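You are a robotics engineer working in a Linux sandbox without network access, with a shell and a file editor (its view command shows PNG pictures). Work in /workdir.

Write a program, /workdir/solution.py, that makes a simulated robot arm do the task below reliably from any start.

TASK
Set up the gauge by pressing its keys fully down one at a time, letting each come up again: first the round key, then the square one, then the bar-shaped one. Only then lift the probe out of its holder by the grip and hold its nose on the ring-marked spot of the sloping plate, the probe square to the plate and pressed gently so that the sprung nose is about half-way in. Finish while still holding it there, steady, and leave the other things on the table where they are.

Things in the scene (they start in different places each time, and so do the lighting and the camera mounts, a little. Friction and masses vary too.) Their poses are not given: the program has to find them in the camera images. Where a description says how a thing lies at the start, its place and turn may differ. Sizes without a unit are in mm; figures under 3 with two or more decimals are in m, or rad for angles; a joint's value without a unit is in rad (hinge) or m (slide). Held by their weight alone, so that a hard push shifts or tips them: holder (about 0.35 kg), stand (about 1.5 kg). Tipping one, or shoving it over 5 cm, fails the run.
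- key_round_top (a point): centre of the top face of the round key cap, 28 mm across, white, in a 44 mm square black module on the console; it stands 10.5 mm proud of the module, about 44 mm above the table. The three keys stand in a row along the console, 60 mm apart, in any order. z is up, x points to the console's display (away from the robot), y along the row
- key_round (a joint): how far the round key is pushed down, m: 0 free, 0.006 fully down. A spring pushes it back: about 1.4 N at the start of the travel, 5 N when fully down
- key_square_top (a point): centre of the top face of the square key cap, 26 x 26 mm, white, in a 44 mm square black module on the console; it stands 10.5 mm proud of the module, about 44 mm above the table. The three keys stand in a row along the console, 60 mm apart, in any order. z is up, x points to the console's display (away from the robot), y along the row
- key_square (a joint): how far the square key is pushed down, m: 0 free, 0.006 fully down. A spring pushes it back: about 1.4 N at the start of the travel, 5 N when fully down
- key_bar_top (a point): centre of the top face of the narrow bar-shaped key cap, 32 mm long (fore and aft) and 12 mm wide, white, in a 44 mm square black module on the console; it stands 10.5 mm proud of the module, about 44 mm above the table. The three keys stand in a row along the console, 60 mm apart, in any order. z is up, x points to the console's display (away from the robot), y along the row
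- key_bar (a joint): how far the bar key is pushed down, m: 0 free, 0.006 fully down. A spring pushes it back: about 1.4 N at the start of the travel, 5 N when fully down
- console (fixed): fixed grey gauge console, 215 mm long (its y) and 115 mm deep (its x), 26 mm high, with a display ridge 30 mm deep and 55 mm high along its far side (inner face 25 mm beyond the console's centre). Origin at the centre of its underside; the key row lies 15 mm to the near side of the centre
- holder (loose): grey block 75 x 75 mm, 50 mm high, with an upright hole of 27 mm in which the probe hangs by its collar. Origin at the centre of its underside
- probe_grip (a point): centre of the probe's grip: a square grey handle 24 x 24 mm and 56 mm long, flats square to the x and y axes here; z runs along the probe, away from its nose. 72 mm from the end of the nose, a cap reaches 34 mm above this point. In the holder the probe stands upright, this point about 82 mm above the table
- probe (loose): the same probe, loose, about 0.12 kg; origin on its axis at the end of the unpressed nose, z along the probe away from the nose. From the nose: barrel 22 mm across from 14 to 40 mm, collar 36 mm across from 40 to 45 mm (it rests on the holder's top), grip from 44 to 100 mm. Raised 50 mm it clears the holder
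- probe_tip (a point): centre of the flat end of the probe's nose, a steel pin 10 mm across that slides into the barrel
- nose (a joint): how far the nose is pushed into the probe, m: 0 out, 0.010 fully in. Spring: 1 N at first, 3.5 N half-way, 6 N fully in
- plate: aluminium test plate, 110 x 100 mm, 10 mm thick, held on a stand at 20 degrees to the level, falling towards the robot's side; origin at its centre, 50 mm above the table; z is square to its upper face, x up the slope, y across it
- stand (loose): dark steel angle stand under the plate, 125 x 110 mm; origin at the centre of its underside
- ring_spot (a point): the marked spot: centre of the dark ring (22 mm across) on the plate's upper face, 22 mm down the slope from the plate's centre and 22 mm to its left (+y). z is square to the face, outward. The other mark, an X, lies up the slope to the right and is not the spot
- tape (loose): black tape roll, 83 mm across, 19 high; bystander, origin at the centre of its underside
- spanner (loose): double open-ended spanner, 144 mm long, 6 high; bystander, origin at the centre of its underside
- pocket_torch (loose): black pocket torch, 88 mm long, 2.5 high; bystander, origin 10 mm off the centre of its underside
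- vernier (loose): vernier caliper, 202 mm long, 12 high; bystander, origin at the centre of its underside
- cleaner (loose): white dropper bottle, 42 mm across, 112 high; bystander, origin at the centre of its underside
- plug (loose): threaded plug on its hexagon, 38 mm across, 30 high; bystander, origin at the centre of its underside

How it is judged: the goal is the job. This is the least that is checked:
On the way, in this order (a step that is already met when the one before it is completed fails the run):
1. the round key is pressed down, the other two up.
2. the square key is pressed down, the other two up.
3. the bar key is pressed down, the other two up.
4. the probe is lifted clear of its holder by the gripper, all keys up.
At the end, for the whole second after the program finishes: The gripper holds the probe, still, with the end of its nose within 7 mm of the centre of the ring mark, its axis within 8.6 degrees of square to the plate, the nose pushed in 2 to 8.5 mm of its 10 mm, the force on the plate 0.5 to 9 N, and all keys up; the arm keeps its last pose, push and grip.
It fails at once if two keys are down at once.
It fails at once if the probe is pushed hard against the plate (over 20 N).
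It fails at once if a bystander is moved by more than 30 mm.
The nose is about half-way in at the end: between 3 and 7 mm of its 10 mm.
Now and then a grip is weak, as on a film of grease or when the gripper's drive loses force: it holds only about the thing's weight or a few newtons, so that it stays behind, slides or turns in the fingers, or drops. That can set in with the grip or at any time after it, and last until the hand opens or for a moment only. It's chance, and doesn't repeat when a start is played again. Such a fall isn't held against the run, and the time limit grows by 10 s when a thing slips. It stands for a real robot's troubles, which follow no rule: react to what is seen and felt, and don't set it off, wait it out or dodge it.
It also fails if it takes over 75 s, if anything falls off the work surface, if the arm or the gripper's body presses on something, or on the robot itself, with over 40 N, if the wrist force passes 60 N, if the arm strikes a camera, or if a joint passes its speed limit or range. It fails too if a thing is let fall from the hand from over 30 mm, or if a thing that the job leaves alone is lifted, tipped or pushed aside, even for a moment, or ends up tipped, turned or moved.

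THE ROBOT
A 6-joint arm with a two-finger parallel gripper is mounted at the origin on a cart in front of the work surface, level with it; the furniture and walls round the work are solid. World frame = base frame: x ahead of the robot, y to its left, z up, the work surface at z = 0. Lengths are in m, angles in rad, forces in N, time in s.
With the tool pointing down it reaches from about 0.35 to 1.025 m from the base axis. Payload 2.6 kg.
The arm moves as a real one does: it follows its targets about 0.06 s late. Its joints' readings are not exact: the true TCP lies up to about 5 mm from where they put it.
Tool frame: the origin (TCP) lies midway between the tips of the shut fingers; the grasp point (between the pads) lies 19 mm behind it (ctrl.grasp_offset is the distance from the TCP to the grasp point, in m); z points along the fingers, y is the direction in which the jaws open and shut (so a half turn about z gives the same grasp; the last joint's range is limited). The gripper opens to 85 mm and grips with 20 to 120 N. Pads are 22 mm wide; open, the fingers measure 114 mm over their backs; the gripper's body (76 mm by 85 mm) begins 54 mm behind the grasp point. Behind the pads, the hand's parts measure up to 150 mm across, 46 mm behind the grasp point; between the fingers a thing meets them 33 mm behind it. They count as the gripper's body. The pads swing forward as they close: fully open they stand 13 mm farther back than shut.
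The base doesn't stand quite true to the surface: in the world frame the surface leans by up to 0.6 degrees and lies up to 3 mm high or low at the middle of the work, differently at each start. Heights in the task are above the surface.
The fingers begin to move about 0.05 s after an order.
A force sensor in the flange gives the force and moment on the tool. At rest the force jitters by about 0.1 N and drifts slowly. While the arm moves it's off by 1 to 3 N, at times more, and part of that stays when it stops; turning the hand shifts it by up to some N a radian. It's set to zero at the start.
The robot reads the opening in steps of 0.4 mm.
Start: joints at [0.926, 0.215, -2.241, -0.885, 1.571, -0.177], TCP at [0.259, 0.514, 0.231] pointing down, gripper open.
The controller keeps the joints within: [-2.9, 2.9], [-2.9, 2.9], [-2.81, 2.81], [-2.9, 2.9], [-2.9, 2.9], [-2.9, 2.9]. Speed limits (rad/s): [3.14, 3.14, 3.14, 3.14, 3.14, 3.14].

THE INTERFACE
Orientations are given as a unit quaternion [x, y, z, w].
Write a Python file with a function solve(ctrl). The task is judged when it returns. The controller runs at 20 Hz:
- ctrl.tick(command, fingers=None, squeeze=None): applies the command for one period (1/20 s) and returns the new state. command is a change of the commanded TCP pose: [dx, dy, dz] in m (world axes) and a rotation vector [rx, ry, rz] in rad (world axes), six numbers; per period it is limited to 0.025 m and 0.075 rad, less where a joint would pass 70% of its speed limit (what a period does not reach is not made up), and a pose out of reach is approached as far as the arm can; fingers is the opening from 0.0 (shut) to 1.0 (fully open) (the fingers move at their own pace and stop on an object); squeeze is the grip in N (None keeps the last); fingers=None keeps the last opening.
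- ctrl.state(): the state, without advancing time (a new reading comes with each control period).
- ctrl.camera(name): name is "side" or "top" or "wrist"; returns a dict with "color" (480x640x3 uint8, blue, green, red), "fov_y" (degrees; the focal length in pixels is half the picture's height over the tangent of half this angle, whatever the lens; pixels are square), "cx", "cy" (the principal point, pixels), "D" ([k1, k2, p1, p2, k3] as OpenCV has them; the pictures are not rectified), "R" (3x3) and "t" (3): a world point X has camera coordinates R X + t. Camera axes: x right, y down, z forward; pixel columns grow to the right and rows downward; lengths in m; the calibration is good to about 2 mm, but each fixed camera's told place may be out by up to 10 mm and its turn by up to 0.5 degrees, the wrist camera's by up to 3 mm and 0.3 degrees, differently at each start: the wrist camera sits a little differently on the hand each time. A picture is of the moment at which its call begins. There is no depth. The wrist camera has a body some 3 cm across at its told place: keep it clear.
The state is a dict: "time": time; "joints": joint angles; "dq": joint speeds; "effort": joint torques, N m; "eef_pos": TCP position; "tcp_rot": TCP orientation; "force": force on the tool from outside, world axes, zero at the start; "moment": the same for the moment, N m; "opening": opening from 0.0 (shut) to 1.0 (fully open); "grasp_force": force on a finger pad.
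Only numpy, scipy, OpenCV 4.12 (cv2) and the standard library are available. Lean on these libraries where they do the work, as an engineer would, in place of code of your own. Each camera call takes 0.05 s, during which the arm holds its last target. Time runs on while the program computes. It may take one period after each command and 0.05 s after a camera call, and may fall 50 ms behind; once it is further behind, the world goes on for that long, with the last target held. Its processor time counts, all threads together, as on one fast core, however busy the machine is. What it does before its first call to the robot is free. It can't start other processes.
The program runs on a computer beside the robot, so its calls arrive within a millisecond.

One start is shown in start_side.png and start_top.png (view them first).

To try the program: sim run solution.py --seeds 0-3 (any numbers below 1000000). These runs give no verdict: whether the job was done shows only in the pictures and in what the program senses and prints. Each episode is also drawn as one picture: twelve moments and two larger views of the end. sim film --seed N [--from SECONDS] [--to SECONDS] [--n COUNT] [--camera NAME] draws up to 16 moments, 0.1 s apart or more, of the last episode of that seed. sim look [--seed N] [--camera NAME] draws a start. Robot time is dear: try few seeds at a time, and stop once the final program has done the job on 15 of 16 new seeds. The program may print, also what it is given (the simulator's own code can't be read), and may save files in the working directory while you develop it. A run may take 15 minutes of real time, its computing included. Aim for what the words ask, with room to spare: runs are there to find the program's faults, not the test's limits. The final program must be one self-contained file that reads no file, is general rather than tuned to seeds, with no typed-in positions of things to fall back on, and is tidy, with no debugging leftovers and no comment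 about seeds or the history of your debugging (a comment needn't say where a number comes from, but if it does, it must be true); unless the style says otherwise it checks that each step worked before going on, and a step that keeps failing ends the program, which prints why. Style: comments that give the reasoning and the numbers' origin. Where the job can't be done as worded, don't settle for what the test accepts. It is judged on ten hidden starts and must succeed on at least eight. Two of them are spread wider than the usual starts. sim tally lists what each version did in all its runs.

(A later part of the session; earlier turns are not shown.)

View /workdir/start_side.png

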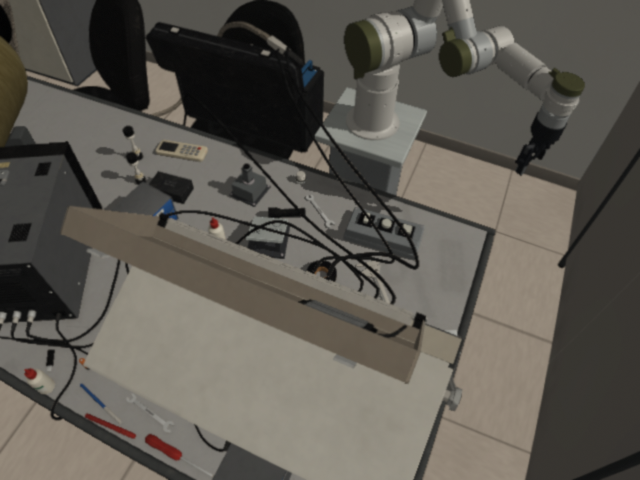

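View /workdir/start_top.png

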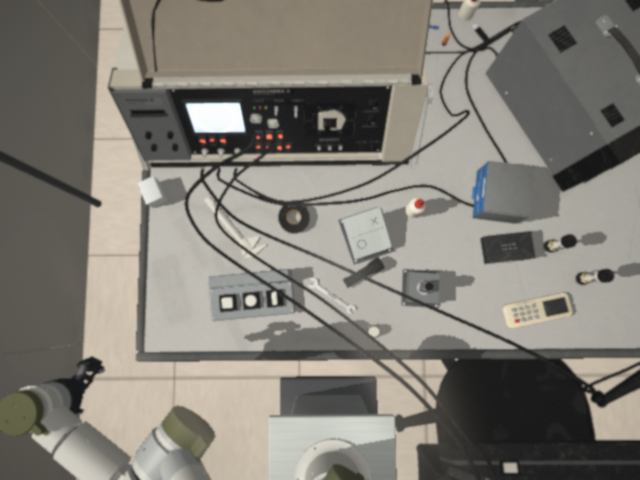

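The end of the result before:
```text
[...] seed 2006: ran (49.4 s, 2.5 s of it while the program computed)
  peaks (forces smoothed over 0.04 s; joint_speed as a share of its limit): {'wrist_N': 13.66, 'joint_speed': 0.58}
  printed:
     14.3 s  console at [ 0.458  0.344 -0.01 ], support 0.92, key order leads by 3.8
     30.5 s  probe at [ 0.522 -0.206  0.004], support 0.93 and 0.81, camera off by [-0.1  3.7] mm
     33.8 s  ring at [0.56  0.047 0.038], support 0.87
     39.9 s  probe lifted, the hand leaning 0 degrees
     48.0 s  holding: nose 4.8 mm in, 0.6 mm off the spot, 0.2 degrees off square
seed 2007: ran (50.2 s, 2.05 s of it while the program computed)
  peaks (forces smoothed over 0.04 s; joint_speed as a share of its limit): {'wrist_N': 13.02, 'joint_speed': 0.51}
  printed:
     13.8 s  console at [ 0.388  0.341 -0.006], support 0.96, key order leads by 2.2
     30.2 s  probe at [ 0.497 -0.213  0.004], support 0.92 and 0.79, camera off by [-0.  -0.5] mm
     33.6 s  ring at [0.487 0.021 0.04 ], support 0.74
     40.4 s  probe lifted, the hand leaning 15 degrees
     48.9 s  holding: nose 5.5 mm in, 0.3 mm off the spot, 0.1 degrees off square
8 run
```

```bash
cd /workdir; sim run solution.py --seeds 2008-2015 | grep -v 'key pressed\|drawn'; python3 -c "
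import cv2,glob,numpy as np
a=[cv2.resize(cv2.imread(sorted(glob.glob(f'pics/film_*_{s}.png'))[-1])[675+130:675+400,170:470],None,fx=1.6,fy=1.6,interpolation=cv2.INTER_CUBIC) for s in range(2000,2016)]
cv2.imwrite('m0.png',np.vstack([np.hstack(a[i:i+4]) for i in range(0,16,4)]))"; ls pics | grep 2007
```

View /workdir/m0.png

```text
seed 2008: ran (49.66 s, 2.01 s of it while the program computed)
  peaks (forces smoothed over 0.04 s; joint_speed as a share of its limit): {'wrist_N': 15.65, 'joint_speed': 0.62}
  printed:
     13.8 s  console at [ 0.45   0.219 -0.006], support 0.79, key order leads by 2.6
     30.0 s  probe at [ 0.458 -0.365  0.004], support 0.85 and 0.77, camera off by [0.9 1.5] mm
     33.4 s  ring at [ 0.579 -0.093  0.04 ], support 0.90
     39.5 s  probe lifted, the hand leaning 0 degrees
     48.3 s  holding: nose 4.7 mm in, 1.6 mm off the spot, 0.1 degrees off square
seed 2009: ran (49.03 s, 2.08 s of it while the program computed)
  peaks (forces smoothed over 0.04 s; joint_speed as a share of its limit): {'wrist_N': 16.64, 'joint_speed': 0.49}
  printed:
     13.9 s  console at [ 0.485  0.152 -0.004], support 0.68, key order leads by 1.9
     29.6 s  probe at [ 0.528 -0.291  0.004], support 0.79 and 0.75, camera off by [1.3 1. ] mm
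     33.5 s  ring at [ 0.627 -0.136  0.04 ], support 0.84
     39.5 s  probe lifted, the hand leaning 0 degrees
     47.7 s  holding: nose 5.0 mm in, 0.3 mm off the spot, 0.1 degrees off square
seed 2010: ran (49.84 s, 1.94 s of it while the program computed)
  peaks (forces smoothed over 0.04 s; joint_speed as a share of its limit): {'wrist_N': 15.49, 'joint_speed': 0.45}
  printed:
     13.6 s  console at [ 0.518  0.304 -0.009], support 0.83, key order leads by 3.9
     30.2 s  probe at [ 0.502 -0.302  0.004], support 0.88 and 0.82, camera off by [-0.5  1.9] mm
     34.2 s  ring at [ 0.648 -0.014  0.036], support 0.70
     40.3 s  probe lifted, the hand leaning 0 degrees
     48.5 s  holding: nose 4.9 mm in, 0.6 mm off the spot, 0.2 degrees off square
seed 2011: ran (49.62 s, 2.52 s of it while the program computed)
  peaks (forces smoothed over 0.04 s; joint_speed as a share of its limit): {'wrist_N': 15.69, 'joint_speed': 0.56}
  printed:
     14.3 s  console at [ 0.39   0.301 -0.005], support 0.87, key order leads by 4.0
     30.2 s  probe at [ 0.442 -0.211  0.005], support 0.77 and 0.71, camera off by [-2.8  0.3] mm
     34.0 s  ring at [ 0.48  -0.004  0.04 ], support 0.82
     40.6 s  probe lifted, the hand leaning 15 degrees
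     48.3 s  holding: nose 4.8 mm in, 0.1 mm off the spot, 0.2 degrees off square
seed 2012: ran (52.78 s, 1.68 s of it while the program computed)
  peaks (forces smoothed over 0.04 s; joint_speed as a share of its limit): {'wrist_N': 15.6, 'joint_speed': 0.64}
  printed:
     13.5 s  console at [ 0.417  0.178 -0.006], support 0.85, key order leads by 2.7
     29.6 s  probe at [ 0.426 -0.232  0.01 ], support 0.78 and 0.77, camera off by [-0.4  2.1] mm
     32.8 s  ring at [ 0.564 -0.111  0.043], support 0.88
     37.0 s  slip: the probe has moved 4 mm in the hand
     38.3 s  probe put back
     43.4 s  probe lifted, the hand leaning 0 degrees
     51.4 s  holding: nose 4.7 mm in, 0.9 mm off the spot, 0.1 degrees off square
seed 2013: ran (48.58 s, 1.93 s of it while the program computed)
  peaks (forces smoothed over 0.04 s; joint_speed as a share of its limit): {'wrist_N': 14.44, 'joint_speed': 0.6}
  printed:
     13.8 s  console at [ 0.404  0.229 -0.004], support 0.92, key order leads by 3.5
     29.4 s  probe at [ 0.489 -0.219  0.009], support 0.88 and 0.77, camera off by [-3.1  1. ] mm
     32.7 s  ring at [ 0.56  -0.024  0.042], support 0.91
     38.7 s  probe lifted, the hand leaning 0 degrees
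     47.2 s  holding: nose 5.1 mm in, 0.5 mm off the spot, 0.0 degrees off square
seed 2014: ran (47.44 s, 1.94 s of it while the program computed)
  peaks (forces smoothed over 0.04 s; joint_speed as a share of its limit): {'wrist_N': 17.14, 'joint_speed': 0.51}
  printed:
     13.6 s  console at [ 0.476  0.249 -0.008], support 0.87, key order leads by 3.1
     28.6 s  probe at [ 0.465 -0.228 -0.   ], support 0.81 and 0.71, camera off by [-1.2  0.7] mm
     32.2 s  ring at [ 0.586 -0.08   0.035], support 0.88
     38.2 s  probe lifted, the hand leaning 0 degrees
     46.1 s  holding: nose 5.2 mm in, 0.5 mm off the spot, 0.1 degrees off square
seed 2015: ran (50.06 s, 2.26 s of it while the program computed)
  peaks (forces smoothed over 0.04 s; joint_speed as a share of its limit): {'wrist_N': 15.95, 'joint_speed': 0.58}
  printed:
     13.8 s  console at [ 0.461  0.286 -0.009], support 0.77, key order leads by 2.7
     30.1 s  probe at [ 0.384 -0.262  0.009], support 0.78 and 0.73, camera off by [0.1 3.3] mm
     34.0 s  ring at [ 0.594 -0.011  0.04 ], support 0.75
     40.3 s  probe lifted, the hand leaning 0 degrees
     48.7 s  holding: nose 4.8 mm in, 0.3 mm off the spot, 0.1 degrees off square
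8 run
film_35_2007.png
```

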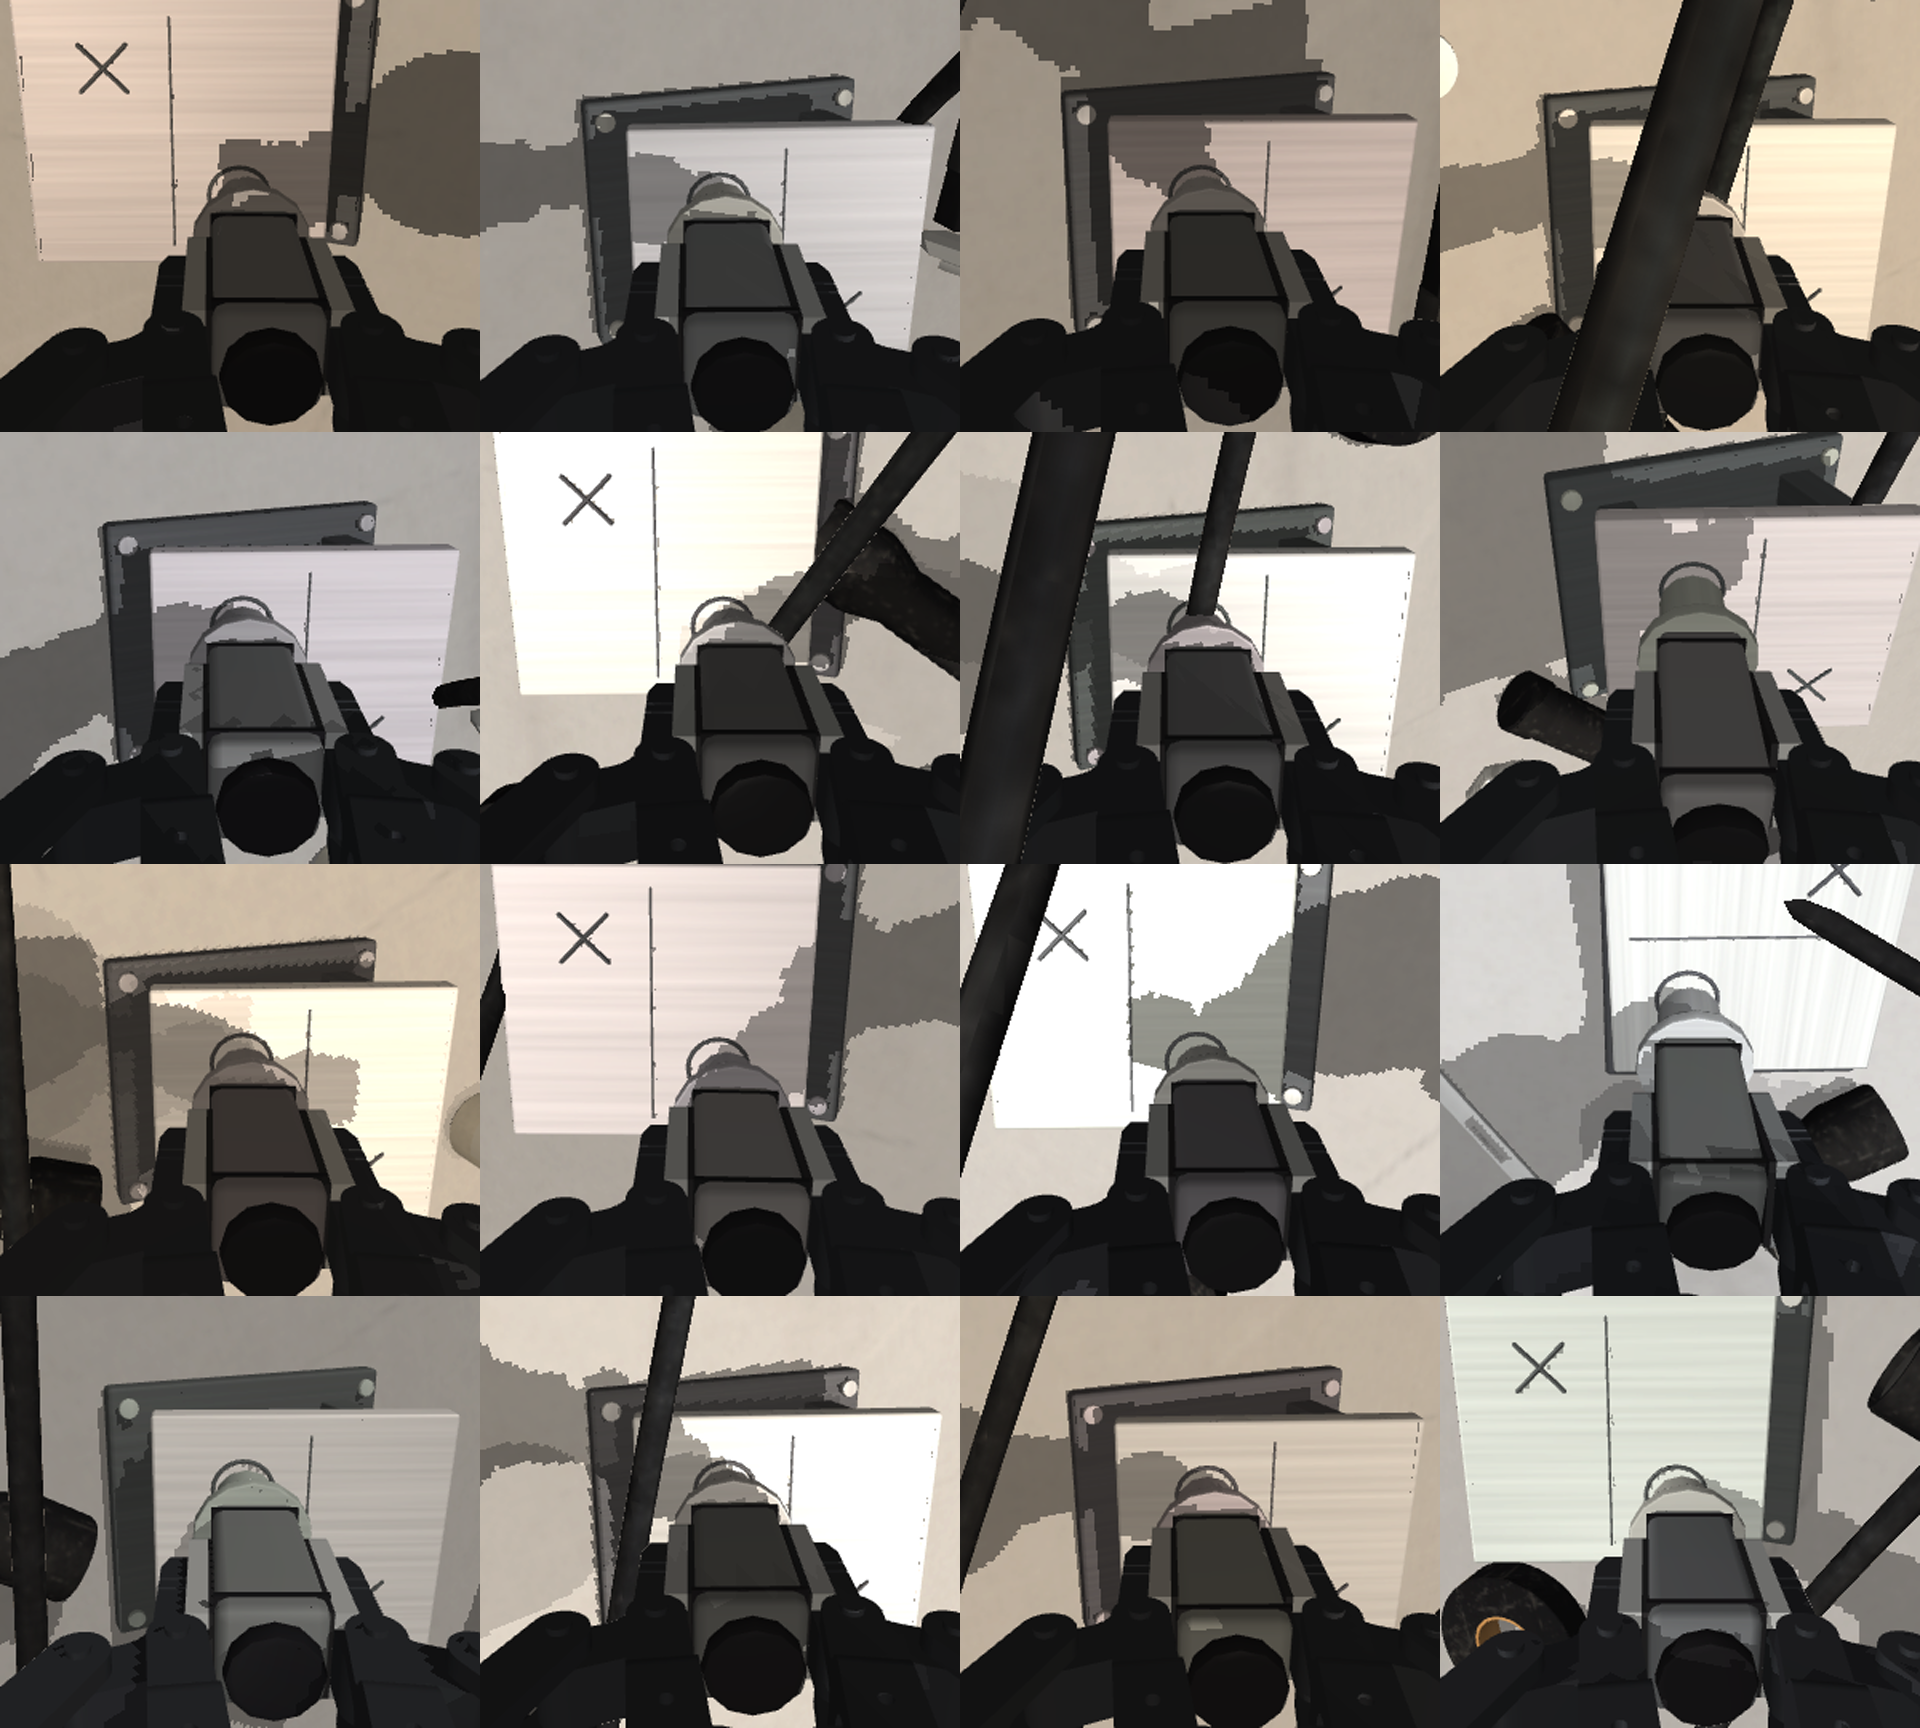

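```bash
cd /workdir; for s in 2001 2004 2009; do sim film --seed $s --from 15.9 --to 22.4 --n 3 --camera wrist; done | tee l2.txt; for s in 2000 2001 2005 2007 2008 2011 2012 2015; do echo $s $(sim look --seed $s --camera top | awk '{print $2}'); done > l3.txt; python3 -c "
import cv2,glob,re,numpy as np
a=[cv2.imread(p) for p in re.findall(r'/workdir\S+png',open('l2.txt').read())];print([x.shape for x in a]);cv2.imwrite('m0.png',np.vstack(a))
o=[]
for l in open('l3.txt'):
    s,p=l.split();A=cv2.resize(cv2.imread(p),(600,450));B=cv2.imread(sorted(glob.glob(f'pics/film_*_{s}.png'))[-1])[675:,600:]
    o.append(np.hstack([A[130:350,110:560],B[130:350,110:560]]))
cv2.imwrite('m1.png',np.vstack([np.hstack(o[i:i+2]) for i in range(0,8,2)]))"; sim tally solution.py
```

View /workdir/m0.png

View /workdir/m1.png

```text
picture: /workdir/pics/part_0_2001.png
picture: /workdir/pics/part_1_2004.png
picture: /workdir/pics/part_2_2009.png
[(900, 1200, 3), (900, 1200, 3), (900, 1200, 3)]
versions 1-5: 13 runs
version 6, dev.py: 4 runs, on seeds 100,111,117,119; peak wrist force 15 N, highest fall 0 mm, largest shift of a thing to be left alone 0 mm
version 7, inj_a.py: 1 runs, on seeds 20; peak wrist force 14 N, highest fall 0 mm, largest shift of a thing to be left alone 0 mm
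version 8, inj_b.py: 1 runs, on seeds 21; peak wrist force 15 N, highest fall 1 mm, largest shift of a thing to be left alone 0 mm
version 9, inj_c.py: 1 runs, on seeds 22; peak wrist force 20 N, highest fall 0 mm, largest shift of a thing to be left alone 0 mm
version 10, inj_d.py: 1 runs, on seeds 23; peak wrist force 14 N, highest fall 67 mm, largest shift of a thing to be left alone 48 mm
version 11, inj_c.py: 1 runs, on seeds 22; peak wrist force 14 N, highest fall 1 mm, largest shift of a thing to be left alone 0 mm
version 12, inj_e.py: 1 runs, on seeds 24; peak wrist force 15 N, highest fall 0 mm, largest shift of a thing to be left alone 0 mm
version 13, inj_f.py: 1 runs, on seeds 117; peak wrist force 25 N, highest fall 13 mm, largest shift of a thing to be left alone 0 mm
version 14, inj_e.py: 1 runs, on seeds 24; peak wrist force 15 N, highest fall 0 mm, largest shift of a thing to be left alone 0 mm
version 15, inj_b.py: 1 runs, on seeds 25; peak wrist force 16 N, highest fall 0 mm, largest shift of a thing to be left alone 0 mm
version 16, inj_c.py: 1 runs, on seeds 26; peak wrist force 15 N, highest fall 0 mm, largest shift of a thing to be left alone 0 mm
version 17, solution.py as it stands: 16 runs, on seeds 2000-2015; peak wrist force 17 N, highest fall 0 mm, largest shift of a thing to be left alone 0 mm
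```

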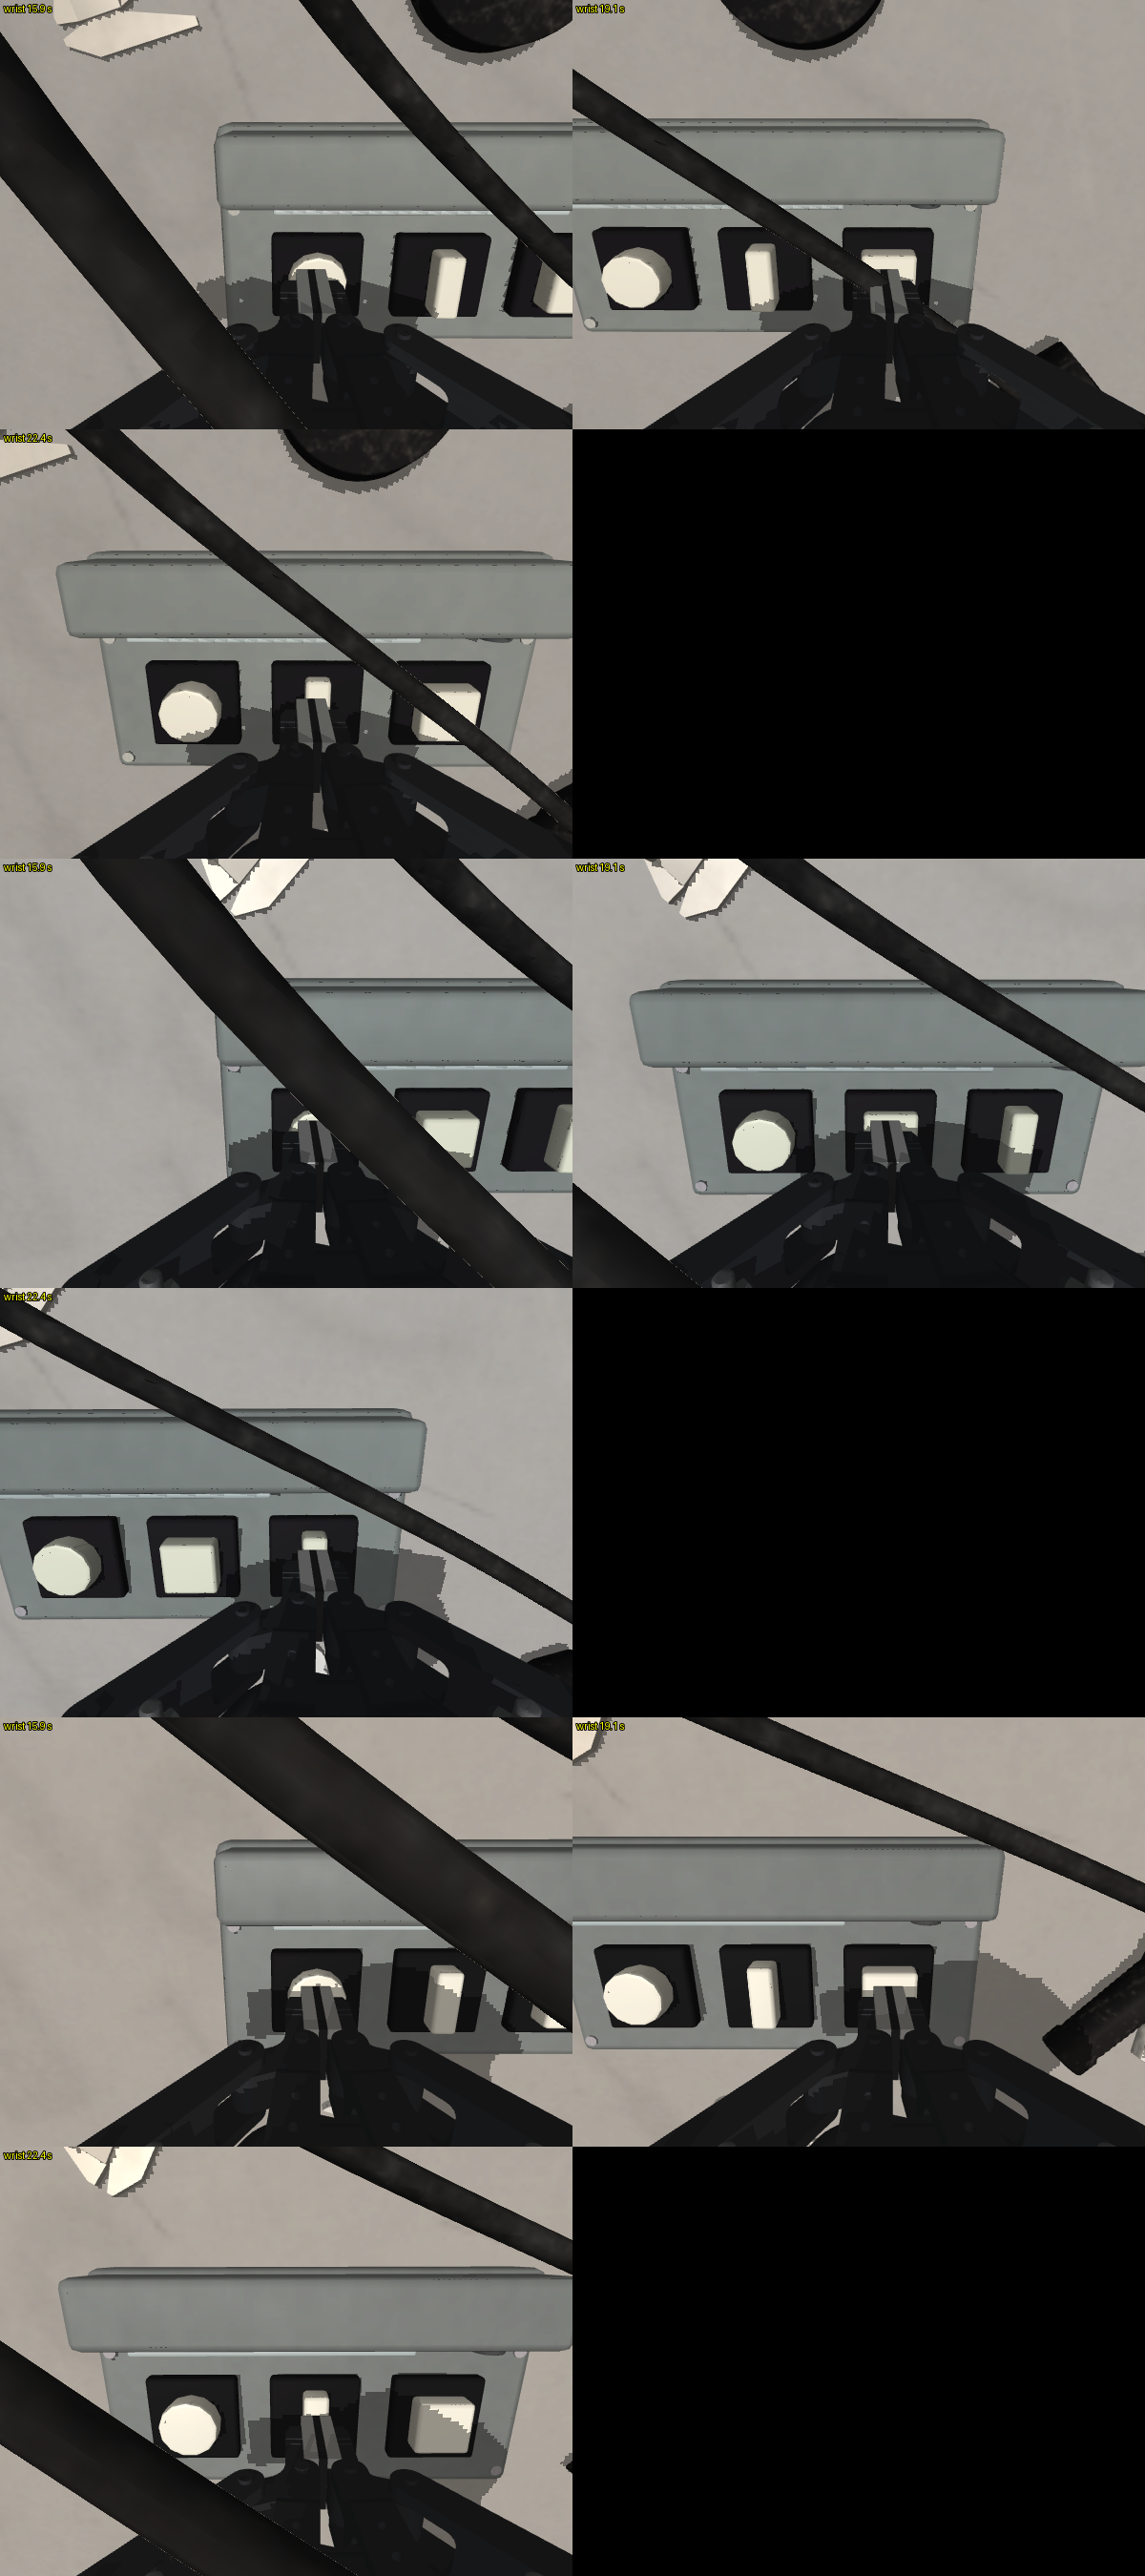

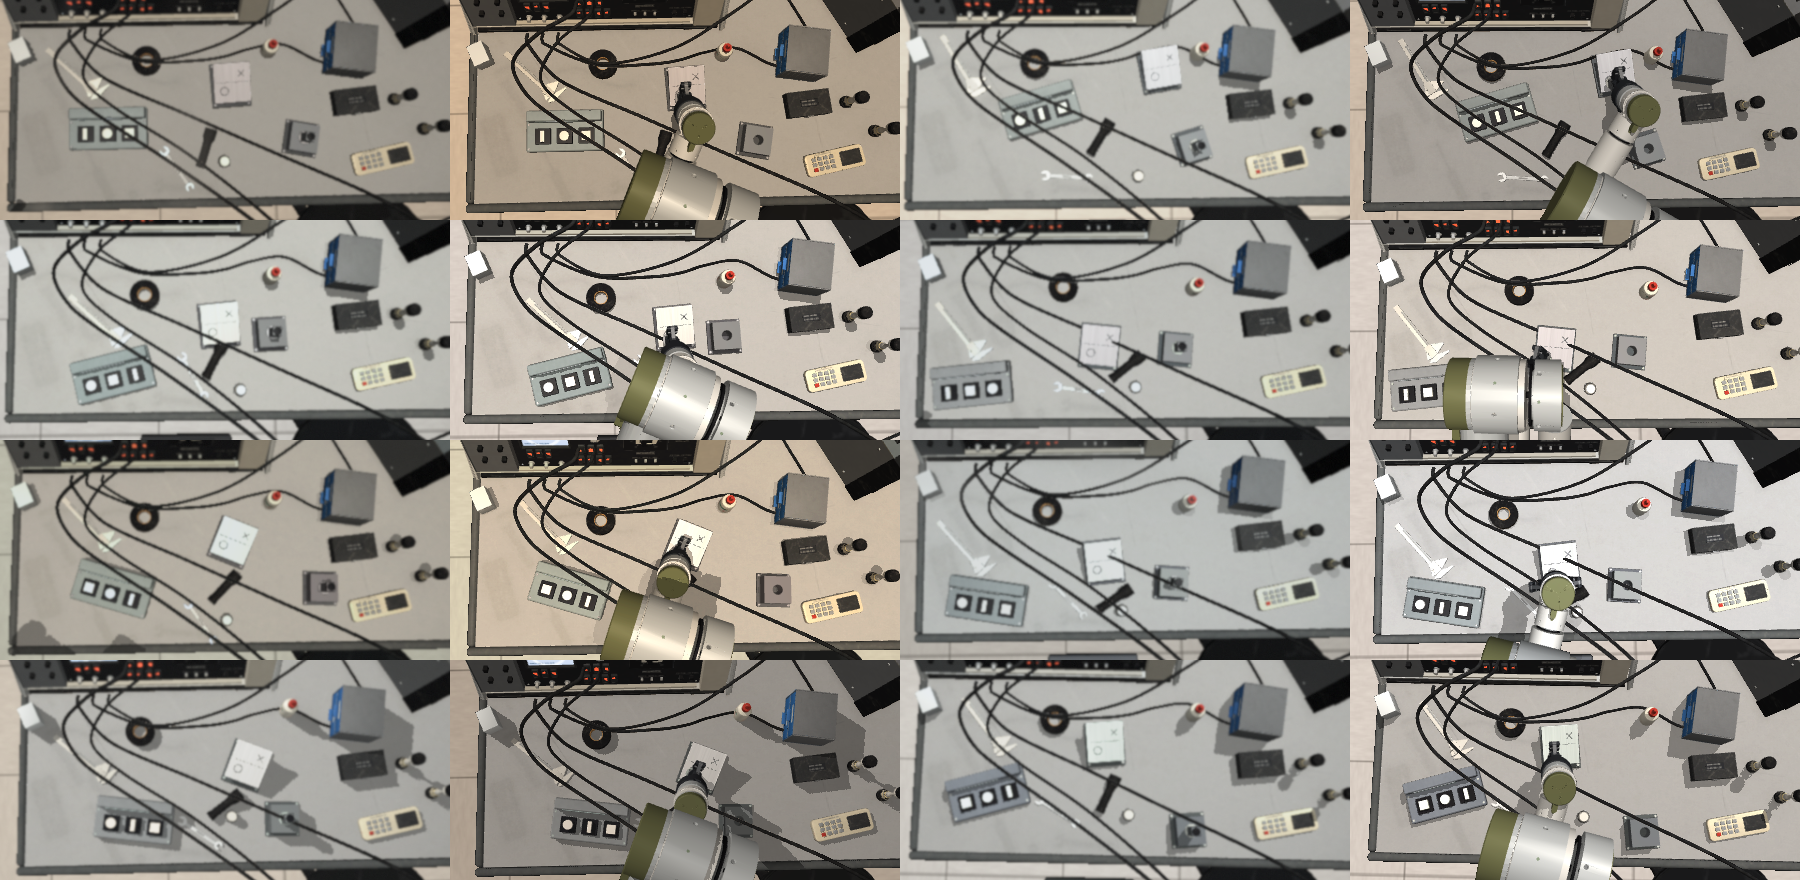

